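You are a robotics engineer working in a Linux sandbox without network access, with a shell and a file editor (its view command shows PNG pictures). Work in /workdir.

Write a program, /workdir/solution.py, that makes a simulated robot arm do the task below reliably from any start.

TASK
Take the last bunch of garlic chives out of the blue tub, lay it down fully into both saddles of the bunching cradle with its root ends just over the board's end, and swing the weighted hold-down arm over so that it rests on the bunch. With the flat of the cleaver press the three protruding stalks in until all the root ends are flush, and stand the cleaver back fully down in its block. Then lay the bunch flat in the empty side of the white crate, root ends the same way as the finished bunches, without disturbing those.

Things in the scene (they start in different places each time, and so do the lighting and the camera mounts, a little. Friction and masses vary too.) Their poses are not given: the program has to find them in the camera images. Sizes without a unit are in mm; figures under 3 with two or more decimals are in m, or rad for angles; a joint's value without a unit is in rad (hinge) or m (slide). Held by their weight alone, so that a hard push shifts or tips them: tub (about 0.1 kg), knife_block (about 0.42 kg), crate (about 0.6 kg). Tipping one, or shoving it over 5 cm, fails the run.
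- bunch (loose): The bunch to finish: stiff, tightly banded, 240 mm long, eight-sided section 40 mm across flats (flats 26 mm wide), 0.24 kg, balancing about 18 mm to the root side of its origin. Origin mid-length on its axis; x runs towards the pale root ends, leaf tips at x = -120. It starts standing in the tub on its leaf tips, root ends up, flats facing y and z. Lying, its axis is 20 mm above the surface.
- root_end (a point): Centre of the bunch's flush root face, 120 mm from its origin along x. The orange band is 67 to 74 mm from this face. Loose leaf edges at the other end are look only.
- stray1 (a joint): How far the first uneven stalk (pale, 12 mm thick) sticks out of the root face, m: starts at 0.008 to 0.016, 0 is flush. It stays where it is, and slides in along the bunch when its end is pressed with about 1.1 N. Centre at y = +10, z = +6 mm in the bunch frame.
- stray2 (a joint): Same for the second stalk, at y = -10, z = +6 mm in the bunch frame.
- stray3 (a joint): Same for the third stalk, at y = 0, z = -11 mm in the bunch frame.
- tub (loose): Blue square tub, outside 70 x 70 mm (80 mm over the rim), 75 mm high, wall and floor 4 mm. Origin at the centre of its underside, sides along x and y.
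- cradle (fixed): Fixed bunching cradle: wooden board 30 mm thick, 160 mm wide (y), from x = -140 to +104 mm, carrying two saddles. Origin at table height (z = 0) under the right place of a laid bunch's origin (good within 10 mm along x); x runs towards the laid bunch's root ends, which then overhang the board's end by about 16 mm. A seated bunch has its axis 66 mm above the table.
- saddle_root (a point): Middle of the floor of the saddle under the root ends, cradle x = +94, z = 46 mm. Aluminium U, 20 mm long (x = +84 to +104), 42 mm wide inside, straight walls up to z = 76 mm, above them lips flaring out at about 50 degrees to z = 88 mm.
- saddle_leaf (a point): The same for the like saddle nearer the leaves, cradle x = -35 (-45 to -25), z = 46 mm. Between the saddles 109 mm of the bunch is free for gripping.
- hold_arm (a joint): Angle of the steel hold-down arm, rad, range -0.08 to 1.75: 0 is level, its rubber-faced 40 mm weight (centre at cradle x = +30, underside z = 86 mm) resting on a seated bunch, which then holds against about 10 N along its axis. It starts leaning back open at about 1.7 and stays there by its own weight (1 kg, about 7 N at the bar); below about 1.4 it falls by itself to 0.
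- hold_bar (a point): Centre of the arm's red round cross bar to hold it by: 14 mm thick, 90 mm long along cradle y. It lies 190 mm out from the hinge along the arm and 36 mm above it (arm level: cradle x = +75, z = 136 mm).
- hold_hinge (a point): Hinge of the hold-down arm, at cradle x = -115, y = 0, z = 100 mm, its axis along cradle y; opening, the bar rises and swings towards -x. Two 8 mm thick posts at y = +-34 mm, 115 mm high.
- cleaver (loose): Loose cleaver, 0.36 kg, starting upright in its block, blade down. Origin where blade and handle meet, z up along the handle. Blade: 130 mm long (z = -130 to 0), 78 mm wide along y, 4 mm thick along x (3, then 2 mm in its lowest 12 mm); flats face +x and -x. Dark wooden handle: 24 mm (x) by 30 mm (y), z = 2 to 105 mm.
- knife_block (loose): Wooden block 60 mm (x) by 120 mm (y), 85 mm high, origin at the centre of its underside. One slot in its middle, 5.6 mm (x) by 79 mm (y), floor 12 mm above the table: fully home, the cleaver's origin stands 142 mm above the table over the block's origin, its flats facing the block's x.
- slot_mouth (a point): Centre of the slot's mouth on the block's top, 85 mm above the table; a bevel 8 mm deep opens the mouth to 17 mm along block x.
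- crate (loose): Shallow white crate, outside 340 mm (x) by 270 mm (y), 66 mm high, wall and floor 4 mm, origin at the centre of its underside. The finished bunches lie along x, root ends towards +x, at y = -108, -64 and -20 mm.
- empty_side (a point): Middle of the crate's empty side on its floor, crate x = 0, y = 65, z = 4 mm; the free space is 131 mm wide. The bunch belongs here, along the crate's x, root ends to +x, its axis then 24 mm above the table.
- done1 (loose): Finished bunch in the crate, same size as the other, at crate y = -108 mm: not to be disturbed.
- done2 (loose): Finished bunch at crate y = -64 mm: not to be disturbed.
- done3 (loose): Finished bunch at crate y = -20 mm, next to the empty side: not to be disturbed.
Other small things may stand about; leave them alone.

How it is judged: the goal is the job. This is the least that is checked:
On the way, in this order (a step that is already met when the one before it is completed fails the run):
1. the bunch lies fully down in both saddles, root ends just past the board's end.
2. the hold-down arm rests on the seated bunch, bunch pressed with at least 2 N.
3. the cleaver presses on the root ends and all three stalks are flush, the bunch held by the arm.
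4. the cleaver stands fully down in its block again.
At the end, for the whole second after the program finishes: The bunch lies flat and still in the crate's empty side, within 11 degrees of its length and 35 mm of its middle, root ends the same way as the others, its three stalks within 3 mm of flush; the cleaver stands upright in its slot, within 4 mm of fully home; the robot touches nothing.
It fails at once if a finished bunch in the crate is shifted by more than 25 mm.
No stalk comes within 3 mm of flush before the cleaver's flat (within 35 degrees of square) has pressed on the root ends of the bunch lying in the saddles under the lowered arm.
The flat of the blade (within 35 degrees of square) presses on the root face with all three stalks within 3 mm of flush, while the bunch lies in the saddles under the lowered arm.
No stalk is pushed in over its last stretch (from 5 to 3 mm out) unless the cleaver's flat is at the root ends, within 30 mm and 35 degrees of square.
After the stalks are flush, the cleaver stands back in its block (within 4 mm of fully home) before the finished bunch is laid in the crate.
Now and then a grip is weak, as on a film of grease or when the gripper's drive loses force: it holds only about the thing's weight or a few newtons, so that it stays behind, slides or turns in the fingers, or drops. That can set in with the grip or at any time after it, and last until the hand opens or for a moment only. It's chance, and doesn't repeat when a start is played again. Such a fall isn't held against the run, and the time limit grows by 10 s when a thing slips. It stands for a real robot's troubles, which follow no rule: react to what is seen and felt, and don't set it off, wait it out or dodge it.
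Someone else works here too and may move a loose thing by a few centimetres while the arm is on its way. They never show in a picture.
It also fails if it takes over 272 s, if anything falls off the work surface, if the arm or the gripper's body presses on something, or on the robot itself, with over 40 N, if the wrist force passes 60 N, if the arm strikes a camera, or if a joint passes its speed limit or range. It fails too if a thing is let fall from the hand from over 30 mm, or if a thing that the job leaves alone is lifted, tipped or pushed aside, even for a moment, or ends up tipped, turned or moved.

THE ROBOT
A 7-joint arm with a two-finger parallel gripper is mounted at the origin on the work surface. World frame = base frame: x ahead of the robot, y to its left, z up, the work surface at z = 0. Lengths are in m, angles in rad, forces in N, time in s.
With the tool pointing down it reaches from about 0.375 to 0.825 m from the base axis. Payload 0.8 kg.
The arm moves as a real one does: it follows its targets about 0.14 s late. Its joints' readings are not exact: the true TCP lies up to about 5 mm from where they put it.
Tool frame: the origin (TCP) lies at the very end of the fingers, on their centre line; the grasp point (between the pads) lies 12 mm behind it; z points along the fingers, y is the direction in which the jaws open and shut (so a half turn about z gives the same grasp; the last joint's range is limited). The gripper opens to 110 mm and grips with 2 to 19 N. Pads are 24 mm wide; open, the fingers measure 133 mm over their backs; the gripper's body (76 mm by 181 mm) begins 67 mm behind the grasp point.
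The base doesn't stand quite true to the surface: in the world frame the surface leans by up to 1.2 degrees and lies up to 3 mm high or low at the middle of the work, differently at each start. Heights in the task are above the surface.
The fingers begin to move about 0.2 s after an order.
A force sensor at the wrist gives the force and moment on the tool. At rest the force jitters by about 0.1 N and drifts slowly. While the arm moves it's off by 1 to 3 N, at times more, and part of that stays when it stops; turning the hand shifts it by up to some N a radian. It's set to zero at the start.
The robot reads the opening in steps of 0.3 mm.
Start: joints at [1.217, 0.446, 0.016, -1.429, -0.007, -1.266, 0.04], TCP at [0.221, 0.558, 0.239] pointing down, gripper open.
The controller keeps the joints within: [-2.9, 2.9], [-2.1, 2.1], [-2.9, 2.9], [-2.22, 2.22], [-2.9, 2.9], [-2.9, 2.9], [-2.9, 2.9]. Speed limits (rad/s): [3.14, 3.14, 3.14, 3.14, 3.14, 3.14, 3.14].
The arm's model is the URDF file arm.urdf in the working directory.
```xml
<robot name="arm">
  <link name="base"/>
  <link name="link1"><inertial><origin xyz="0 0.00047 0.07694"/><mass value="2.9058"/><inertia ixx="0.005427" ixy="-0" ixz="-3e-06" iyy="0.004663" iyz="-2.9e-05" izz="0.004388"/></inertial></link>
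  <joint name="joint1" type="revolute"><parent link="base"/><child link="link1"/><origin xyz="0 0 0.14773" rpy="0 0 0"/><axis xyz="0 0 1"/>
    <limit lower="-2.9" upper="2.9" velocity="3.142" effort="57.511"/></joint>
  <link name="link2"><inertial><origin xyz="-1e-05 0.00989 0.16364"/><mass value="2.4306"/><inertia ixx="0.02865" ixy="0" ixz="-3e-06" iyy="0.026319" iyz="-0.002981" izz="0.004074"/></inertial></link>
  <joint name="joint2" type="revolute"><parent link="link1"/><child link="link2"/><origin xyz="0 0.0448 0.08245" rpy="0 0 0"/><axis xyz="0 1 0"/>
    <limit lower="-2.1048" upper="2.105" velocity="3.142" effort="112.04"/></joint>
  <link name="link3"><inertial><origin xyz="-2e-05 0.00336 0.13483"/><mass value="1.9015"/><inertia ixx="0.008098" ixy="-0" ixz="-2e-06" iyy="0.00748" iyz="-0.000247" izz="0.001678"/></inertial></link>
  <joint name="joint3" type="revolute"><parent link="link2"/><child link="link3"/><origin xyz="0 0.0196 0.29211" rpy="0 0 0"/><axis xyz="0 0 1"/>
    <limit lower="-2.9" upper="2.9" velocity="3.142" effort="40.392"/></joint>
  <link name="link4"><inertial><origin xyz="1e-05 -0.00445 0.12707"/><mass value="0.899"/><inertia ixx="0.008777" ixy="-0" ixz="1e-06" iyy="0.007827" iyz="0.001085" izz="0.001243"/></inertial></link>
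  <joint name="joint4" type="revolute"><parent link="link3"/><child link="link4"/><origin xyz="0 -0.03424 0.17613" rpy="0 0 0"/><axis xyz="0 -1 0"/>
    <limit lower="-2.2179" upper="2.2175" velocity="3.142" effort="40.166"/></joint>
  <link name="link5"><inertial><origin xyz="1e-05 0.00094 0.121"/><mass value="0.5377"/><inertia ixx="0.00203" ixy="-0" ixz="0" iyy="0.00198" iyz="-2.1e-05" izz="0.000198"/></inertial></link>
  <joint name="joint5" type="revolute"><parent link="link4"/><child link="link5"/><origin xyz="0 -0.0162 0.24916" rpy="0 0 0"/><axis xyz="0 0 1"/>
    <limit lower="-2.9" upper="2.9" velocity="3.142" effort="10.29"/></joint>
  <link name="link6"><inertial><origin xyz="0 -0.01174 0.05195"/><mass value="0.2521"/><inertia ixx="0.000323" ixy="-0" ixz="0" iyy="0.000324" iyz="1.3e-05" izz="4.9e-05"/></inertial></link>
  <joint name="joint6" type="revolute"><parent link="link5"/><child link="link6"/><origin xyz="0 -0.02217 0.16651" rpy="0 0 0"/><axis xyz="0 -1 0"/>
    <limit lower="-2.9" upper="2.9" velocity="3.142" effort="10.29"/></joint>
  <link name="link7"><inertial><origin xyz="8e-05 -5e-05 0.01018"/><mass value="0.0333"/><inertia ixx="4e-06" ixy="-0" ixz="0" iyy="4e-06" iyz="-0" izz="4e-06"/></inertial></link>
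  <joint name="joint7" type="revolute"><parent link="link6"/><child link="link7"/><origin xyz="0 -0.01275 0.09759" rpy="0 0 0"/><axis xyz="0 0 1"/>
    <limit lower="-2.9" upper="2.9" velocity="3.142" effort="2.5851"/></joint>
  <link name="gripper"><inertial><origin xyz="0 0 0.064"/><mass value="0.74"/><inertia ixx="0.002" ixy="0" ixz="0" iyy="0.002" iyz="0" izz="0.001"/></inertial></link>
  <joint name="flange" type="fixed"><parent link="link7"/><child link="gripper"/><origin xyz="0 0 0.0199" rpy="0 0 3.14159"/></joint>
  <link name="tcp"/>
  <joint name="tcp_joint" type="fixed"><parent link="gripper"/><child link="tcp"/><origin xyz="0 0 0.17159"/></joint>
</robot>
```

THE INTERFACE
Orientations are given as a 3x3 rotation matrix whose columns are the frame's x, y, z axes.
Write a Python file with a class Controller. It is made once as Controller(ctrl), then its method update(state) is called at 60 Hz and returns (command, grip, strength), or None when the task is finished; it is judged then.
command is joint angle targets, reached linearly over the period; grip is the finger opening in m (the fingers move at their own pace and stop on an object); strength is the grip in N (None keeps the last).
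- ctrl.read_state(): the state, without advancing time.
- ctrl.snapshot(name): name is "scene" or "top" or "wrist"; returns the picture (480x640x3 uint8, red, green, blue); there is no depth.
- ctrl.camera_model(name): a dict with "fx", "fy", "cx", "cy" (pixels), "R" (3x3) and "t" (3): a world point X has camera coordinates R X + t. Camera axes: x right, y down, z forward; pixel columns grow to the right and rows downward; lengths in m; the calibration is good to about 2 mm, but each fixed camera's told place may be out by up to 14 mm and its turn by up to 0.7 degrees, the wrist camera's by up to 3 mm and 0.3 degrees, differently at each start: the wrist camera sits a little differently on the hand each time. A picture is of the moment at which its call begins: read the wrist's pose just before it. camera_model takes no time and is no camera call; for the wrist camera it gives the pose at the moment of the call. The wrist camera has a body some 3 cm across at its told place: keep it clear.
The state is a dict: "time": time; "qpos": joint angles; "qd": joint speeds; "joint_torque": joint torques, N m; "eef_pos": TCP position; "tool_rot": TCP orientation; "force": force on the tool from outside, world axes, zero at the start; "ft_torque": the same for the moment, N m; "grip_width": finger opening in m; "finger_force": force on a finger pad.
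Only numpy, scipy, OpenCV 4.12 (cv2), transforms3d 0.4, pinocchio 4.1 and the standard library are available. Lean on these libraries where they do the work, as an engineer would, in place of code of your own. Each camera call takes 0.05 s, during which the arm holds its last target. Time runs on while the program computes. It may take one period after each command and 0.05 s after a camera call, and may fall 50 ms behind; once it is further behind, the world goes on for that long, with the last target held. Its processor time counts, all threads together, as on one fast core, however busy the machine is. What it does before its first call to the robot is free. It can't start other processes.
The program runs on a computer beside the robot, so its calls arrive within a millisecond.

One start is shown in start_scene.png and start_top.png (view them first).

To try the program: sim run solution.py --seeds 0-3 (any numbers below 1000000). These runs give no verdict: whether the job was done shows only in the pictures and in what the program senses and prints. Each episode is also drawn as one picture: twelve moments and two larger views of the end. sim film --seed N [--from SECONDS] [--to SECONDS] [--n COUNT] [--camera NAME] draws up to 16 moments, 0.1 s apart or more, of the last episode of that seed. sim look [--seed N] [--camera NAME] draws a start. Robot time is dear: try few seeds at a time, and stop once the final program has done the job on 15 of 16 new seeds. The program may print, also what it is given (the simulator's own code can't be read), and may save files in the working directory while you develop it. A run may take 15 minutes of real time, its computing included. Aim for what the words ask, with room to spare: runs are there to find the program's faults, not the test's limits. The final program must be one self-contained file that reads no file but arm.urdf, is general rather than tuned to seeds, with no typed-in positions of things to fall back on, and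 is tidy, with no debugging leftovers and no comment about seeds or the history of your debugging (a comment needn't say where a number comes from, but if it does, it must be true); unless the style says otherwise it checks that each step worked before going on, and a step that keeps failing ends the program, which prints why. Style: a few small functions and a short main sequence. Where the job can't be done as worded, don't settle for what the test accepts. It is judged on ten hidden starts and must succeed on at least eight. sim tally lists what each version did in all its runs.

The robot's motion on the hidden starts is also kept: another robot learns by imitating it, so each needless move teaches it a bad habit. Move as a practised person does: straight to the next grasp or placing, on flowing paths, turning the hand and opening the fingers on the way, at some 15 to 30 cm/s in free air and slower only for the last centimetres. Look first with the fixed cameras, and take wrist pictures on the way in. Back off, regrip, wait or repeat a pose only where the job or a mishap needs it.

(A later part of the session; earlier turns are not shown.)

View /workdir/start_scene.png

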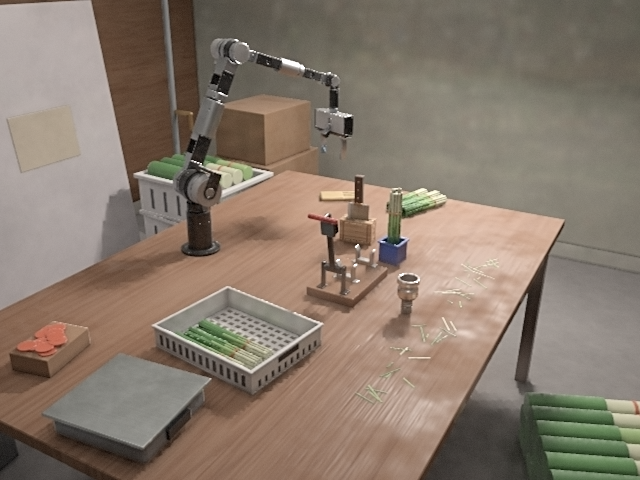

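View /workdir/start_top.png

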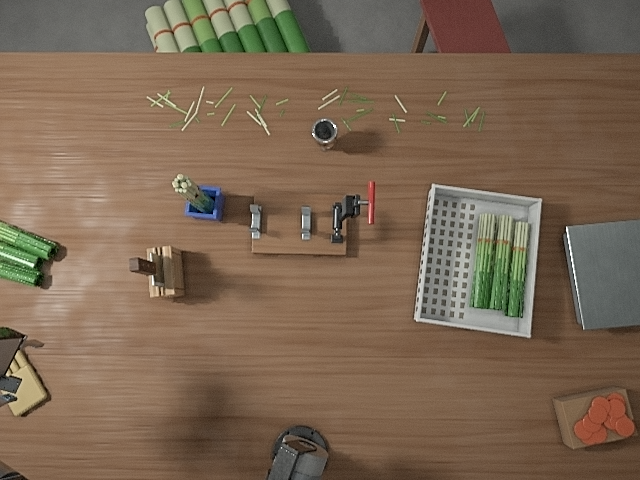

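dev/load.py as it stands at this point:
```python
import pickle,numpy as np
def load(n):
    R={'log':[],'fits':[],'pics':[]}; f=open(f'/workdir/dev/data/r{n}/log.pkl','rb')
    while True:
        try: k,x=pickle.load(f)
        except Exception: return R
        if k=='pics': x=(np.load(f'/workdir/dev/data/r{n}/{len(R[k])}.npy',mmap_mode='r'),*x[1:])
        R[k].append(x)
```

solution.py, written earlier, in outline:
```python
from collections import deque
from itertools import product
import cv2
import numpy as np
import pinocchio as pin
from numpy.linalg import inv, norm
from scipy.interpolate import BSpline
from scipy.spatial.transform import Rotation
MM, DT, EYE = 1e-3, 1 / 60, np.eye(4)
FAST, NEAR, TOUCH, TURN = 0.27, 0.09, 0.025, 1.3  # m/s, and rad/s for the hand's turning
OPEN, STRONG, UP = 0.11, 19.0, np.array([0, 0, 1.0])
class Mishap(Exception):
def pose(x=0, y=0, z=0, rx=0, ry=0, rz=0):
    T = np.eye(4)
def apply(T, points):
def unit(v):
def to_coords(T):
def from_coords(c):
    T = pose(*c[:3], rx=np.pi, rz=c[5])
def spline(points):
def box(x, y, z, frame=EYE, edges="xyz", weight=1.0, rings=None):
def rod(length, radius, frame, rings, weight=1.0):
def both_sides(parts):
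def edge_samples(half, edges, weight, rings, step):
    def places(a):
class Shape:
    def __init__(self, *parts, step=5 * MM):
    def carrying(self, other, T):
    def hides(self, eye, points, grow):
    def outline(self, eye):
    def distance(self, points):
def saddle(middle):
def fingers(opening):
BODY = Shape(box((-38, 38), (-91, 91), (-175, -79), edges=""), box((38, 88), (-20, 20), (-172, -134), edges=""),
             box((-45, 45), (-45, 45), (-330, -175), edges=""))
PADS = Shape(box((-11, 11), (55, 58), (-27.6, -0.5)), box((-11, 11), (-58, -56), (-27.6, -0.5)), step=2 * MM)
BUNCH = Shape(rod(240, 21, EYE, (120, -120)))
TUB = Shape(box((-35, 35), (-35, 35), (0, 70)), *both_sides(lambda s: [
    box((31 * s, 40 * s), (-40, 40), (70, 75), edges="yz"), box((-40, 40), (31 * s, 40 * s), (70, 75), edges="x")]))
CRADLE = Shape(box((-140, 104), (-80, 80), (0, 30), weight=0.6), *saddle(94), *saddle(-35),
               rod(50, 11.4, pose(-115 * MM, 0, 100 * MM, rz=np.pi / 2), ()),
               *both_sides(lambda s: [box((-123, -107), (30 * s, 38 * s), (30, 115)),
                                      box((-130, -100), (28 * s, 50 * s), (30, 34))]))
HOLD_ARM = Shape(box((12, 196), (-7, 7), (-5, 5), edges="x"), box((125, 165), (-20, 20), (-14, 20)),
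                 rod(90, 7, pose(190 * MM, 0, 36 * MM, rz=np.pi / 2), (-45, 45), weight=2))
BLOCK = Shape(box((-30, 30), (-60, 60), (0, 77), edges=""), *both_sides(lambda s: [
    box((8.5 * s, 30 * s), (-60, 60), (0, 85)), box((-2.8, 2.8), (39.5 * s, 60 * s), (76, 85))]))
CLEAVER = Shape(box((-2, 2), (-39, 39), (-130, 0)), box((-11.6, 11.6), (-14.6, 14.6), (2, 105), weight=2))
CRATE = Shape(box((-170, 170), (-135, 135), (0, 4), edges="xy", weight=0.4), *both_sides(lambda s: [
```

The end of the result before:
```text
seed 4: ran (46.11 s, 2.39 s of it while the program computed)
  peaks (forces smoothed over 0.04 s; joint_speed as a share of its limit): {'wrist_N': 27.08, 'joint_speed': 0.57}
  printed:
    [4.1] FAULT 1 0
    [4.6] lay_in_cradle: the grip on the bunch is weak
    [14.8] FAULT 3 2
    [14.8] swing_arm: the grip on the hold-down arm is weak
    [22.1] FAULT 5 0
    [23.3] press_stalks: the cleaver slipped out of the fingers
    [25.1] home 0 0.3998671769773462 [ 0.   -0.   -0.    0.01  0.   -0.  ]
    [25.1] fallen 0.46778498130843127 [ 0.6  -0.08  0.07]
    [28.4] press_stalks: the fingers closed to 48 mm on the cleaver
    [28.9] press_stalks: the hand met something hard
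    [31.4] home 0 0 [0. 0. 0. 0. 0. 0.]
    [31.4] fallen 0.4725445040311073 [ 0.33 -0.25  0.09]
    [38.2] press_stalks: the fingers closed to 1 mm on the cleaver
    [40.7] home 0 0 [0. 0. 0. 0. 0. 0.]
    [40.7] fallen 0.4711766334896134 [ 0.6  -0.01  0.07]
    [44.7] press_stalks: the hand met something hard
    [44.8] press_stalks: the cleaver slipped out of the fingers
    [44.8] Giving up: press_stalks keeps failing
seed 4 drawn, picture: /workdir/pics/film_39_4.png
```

```bash
cd /workdir && python3 dev/an.py 4 fits 3 8; python3 dev/an.py 4 fits 21 26; python3 dev/an.py 4 pics 21.5 26; python3 dev/an.py 4 plot 0 26
```

View /workdir/m2.png

View /workdir/m.png

```text
3.0 p7 bunch    q=0.61 [424.  391.3 128.2  88.  -89.4  17.7] [ 3.6 -0.  -0.1  0.  -0.   0. ]
3.3 p8 tub      q=0.45 [419.7 390.6   2.8   0.1   0.3  15.7] [-1.4  2.7  2.8  0.   0.3  5.9]
3.4 p9 tub      q=0.38 [419.6 391.    2.3  -0.    0.3  15.6] [-1.4  3.1  2.3 -0.1  0.3  5.8]
3.5 p9 bunch    q=0.71 [424.  392.7 125.6  90.1 -89.7  15.5] [ 3.9  0.5 -0.7  0.   0.   0. ]
4.6 p10 bunch    q=0.66 [421.4 391.5 127.3 105.4 -89.3   0.3] [-34.6  -0.1   0.2   0.   -0.1   0.1]
5.5 p11 bunch    q=0.73 [ 422.5  396.6  123.8 -148.8  -86.8 -105.5] [-0.4  4.1 -1.9  2.8 -2.   0. ]
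5.8 p12 tub      q=0.30 [419.8 390.1   2.9  -0.    0.5  15.8] [-1.3  2.2  2.9 -0.1  0.4  6. ]
5.8 p12 bunch    q=0.74 [ 421.7  395.1  123.9 -150.7  -89.1 -103.4] [-1.7  3.7 -2.3  0.9 -0.9 -0. ]
5.9 p13 tub      q=0.37 [419.9 389.3   3.8  -0.    0.5  15.6] [-1.1  1.4  3.8 -0.1  0.5  5.8]
6.0 p13 bunch    q=0.75 [ 422.5  396.5  124.2 -143.2  -87.1 -111.1] [-0.5  5.7 -3.1  2.3 -2.2 -0. ]
7.1 p14 bunch    q=0.65 [ 420.8  395.3  157.5 -164.8  -89.1  -89.3] [-1.9 -0.2  0.  -0.  -0.   0.1]
7.5 p15 bunch    q=0.65 [421.5 390.6 205.8  30.9 -89.4  74.9] [-1.7 -0.5 -0.   0.  -0.   0.2]
7.9 p16 bunch    q=0.65 [431.7 336.1 278.6  17.5 -72.   87.1] [-2.1 -0.6 -0.  -0.   0.   0.2]
21.1 p33 knife bl q=0.45 [614.1 297.5  -2.1   0.1   0.5  88.3] [ 0.5  2.6 -0.6 -0.4 -0.   0.4]
21.2 p33 cleaver  q=0.38 [614.7 299.7 139.1   0.2   1.   88.4] [ 0.2 -0.1 -0.8  0.   0.4  0.1]
21.4 p34 knife bl q=0.47 [613.9 297.4  -2.7   0.2   0.6  88.3] [ 0.2  2.6 -1.2 -0.4  0.   0.3]
21.4 p34 cleaver  q=0.43 [614.5 299.8 138.3   0.2   1.   88.4] [ 0.2 -0.1 -0.9 -0.   0.4  0.1]
22.5 p35 cleaver  q=0.36 [612.9 298.7 161.4   0.1   0.8  88.4] [ 0.  -0.1 -0.2  0.4  0.  -0.4]
22.7 p36 cleaver  q=0.32 [614.  300.4 191.9  -0.1   0.8  88.6] [-0.8  0.7  0.1  0.2 -0.2 -0.3]
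22.8 p36 cradle   q=0.34 [618.    2.6  -2.7   0.1   0.1  84.1] [10.3  0.1 -2.5 -0.   0.1  1.5]
23.1 p37 cleaver  q=0.24 [615.5 290.8 244.9  -0.1   0.7  88.3] [-0.8  0.7  0.1  0.2 -0.2 -0.3]
23.2 p37 cradle   q=0.45 [618.3   2.8  -1.5   0.1   0.1  83.9] [10.7  0.4 -1.4 -0.   0.1  1.3]
24.9 p38 tub      q=0.57 [415.8 388.3  -0.6  -0.    0.1  15.7] [-5.2  0.4 -0.6 -0.1  0.1  5.9]
25.0 p38 knife bl q=0.41 [613.1 298.2  -2.4   0.2   0.1  88.5] [-0.5  3.3 -0.9  0.   0.   0.5]
25.1 p39 cleaver  q=0.40 [614.8 298.6 137.8   0.9   0.2  88.4] [ 0.  -0.2 -1.9  0.6  0.1 -0. ]
```

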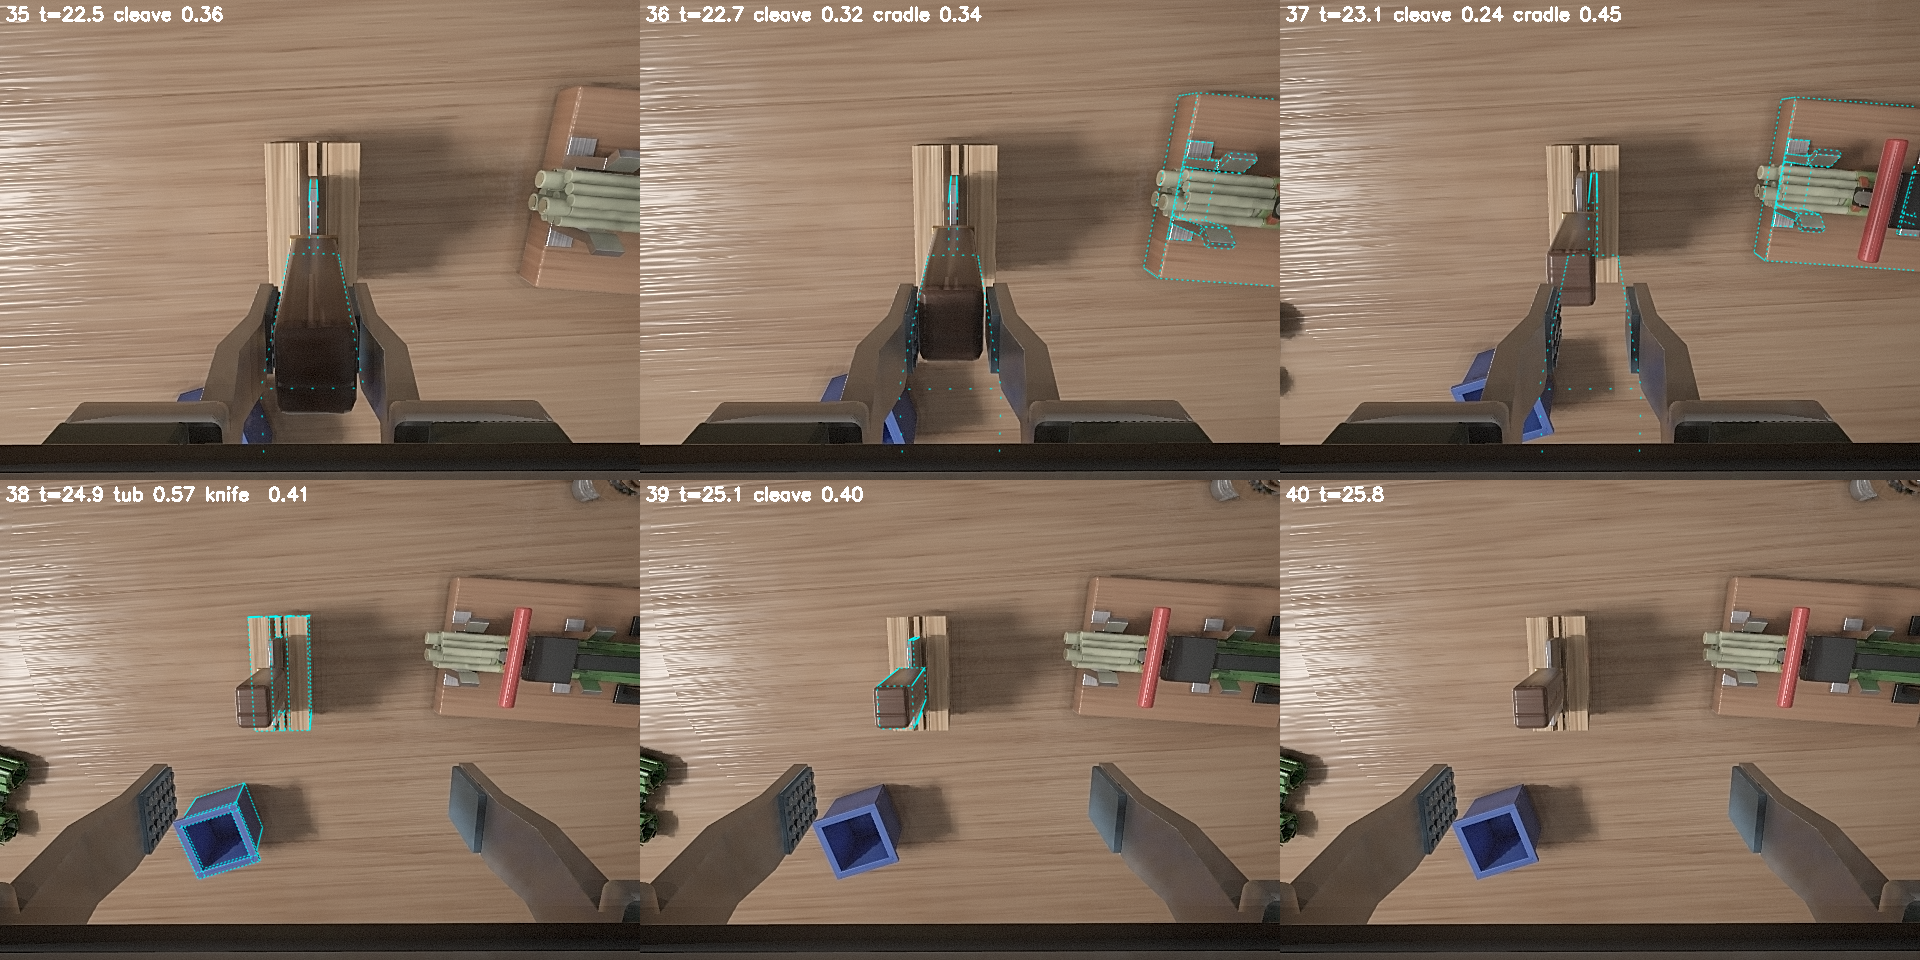

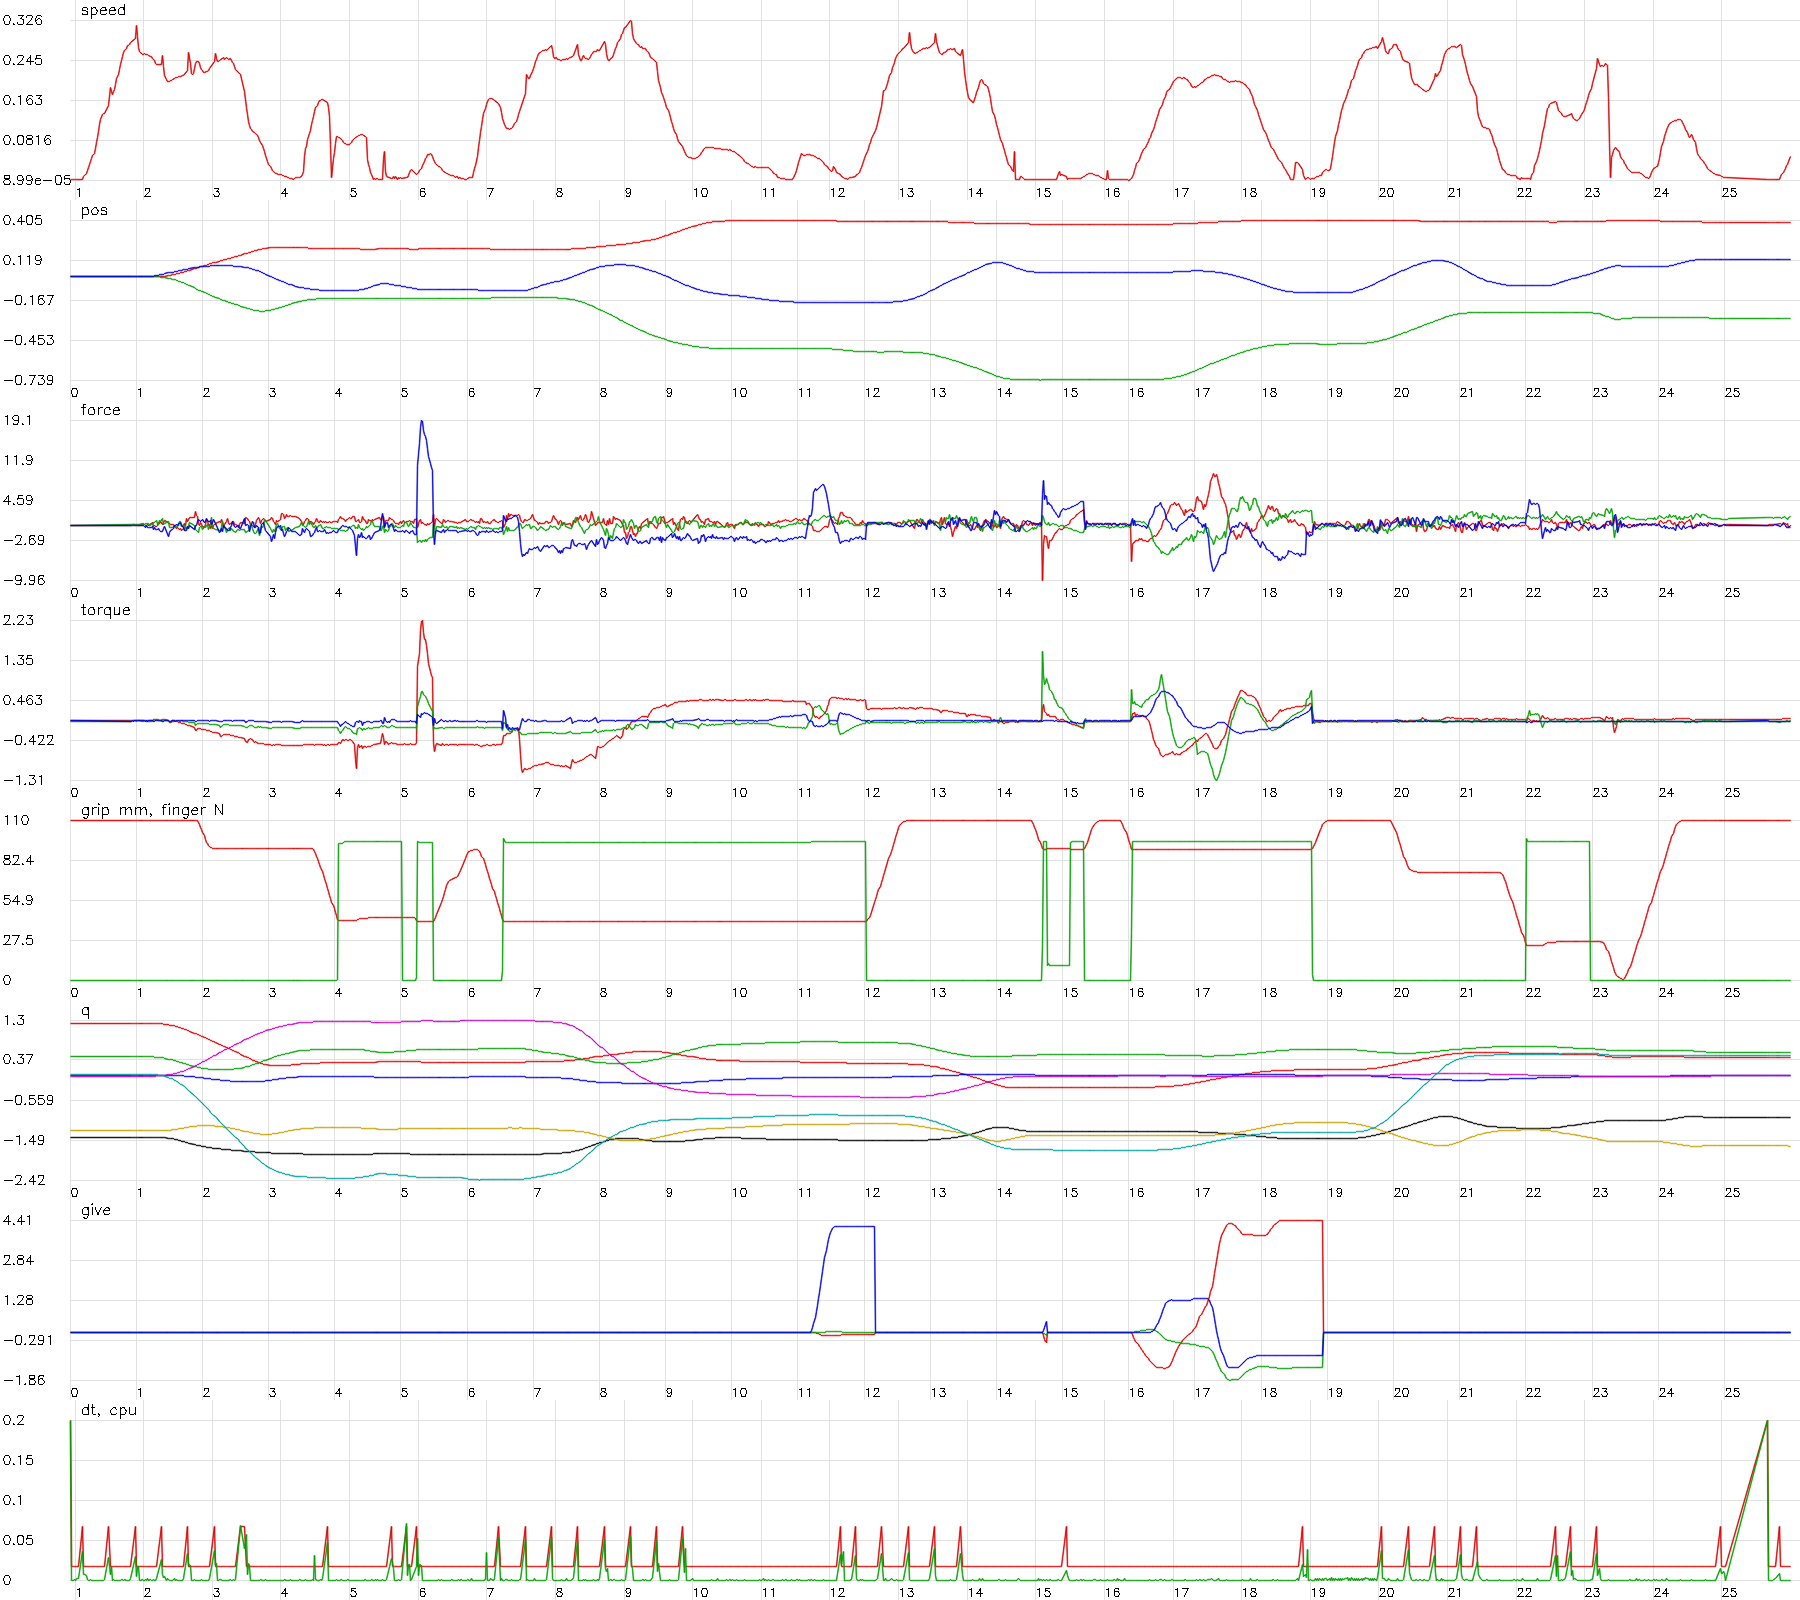

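```bash
cd /workdir && cat > dev/t15.py <<'EOF'
import sys; sys.path[:0]=['.','dev']
import solution as S; from solution import *; from load import load; import time
np.set_printoptions(suppress=True,linewidth=220,precision=2)
for s,pics in ((4,(35,36)),(1,(23,25,28,31)),(2,range(20,34,3)),(5,range(34,50,3))):
    R=load(s)
    for f in R['fits']:
        if f['name']=='cleaver' and f['pic'] in pics and f['base']=='':
            im,cam,ar,t=R['pics'][f['pic']]; v=View(im,cam,*ar); v.blockers=Shape(); v.blockers.into,v.blockers.half=f['blockers']
            t=Thing('c',CLEAVER); t.put(Frame(f['pose']@inv(f['local'])),f['local'],HELD,PINCH@pose(rx=np.pi/2))
            o=[]; t0=time.time()
            for y in (-10,0,10,20,30,40,50):
                t.shift=np.array([0,y*MM,0,0,0,0]); q,sh=refine(v,t,CLEAVER,t.shift); o.append(f'{q:.2f}@{sh[1]*1000:.0f}')
            t0=time.time()-t0; t.shift=np.zeros(6)
            print(s,f['pic'],*o,search(v,t,CLEAVER,3)[1]*1000,round(t0/7*1000))
EOF
python3 dev/t15.py; python3 dev/an.py 1 pics 18.5 25.2
```

View /workdir/m2.png

```text
4 35 0.37@-10 0.38@-1 0.34@8 0.38@20 0.47@29 0.37@38 0.35@47 [ 0.   30.64  0.    0.    0.    0.  ] 4
4 36 0.34@-7 0.32@1 0.32@10 0.35@23 0.33@33 0.34@41 0.38@51 [ -2.08  29.06   0.     0.     0.   156.28] 5
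1 23 0.50@-8 0.53@-0 0.51@5 0.39@18 0.32@32 0.30@41 0.28@50 [-3.87 11.6   0.    0.    0.    0.  ] 4
1 25 0.44@-8 0.49@-0 0.49@4 0.33@22 0.33@32 0.33@41 0.31@49 [-2.08  8.31  0.    0.    0.    0.  ] 5
1 28 0.40@-8 0.46@-0 0.46@5 0.31@22 0.31@32 0.30@42 0.29@49 [-6.23  4.15  0.    0.    0.   97.91] 5
1 31 0.39@-9 0.46@-0 0.47@4 0.34@18 0.32@32 0.28@42 0.27@49 [-2.08  6.23  0.    0.    0.   14.01] 5
2 26 0.53@-9 0.52@0 0.46@9 0.43@18 0.39@30 0.37@38 0.31@50 [-4.66  6.99  0.    0.    0.    0.  ] 5
2 29 0.43@-10 0.43@0 0.41@5 0.29@19 0.29@29 0.28@39 0.26@50 [ -4.81   7.21   0.     0.     0.   -14.48] 5
2 32 0.49@-9 0.53@-1 0.52@6 0.33@21 0.30@32 0.33@40 0.24@50 [-2.22  4.44  0.    0.    0.    0.  ] 4
5 37 0.53@-10 0.54@0 0.44@7 0.34@19 0.29@32 0.30@41 0.30@53 [-2.11 -2.11  0.    0.    0.    0.  ] 5
5 40 0.51@-10 0.52@-0 0.40@8 0.40@18 0.23@30 0.28@41 0.23@52 [ -2.09  -8.36   0.     0.     0.   -78.88] 5
5 43 0.56@-10 0.56@-0 0.43@9 0.39@19 0.32@30 0.37@41 0.27@51 [-4.16  6.25  0.    0.    0.   15.79] 5
```

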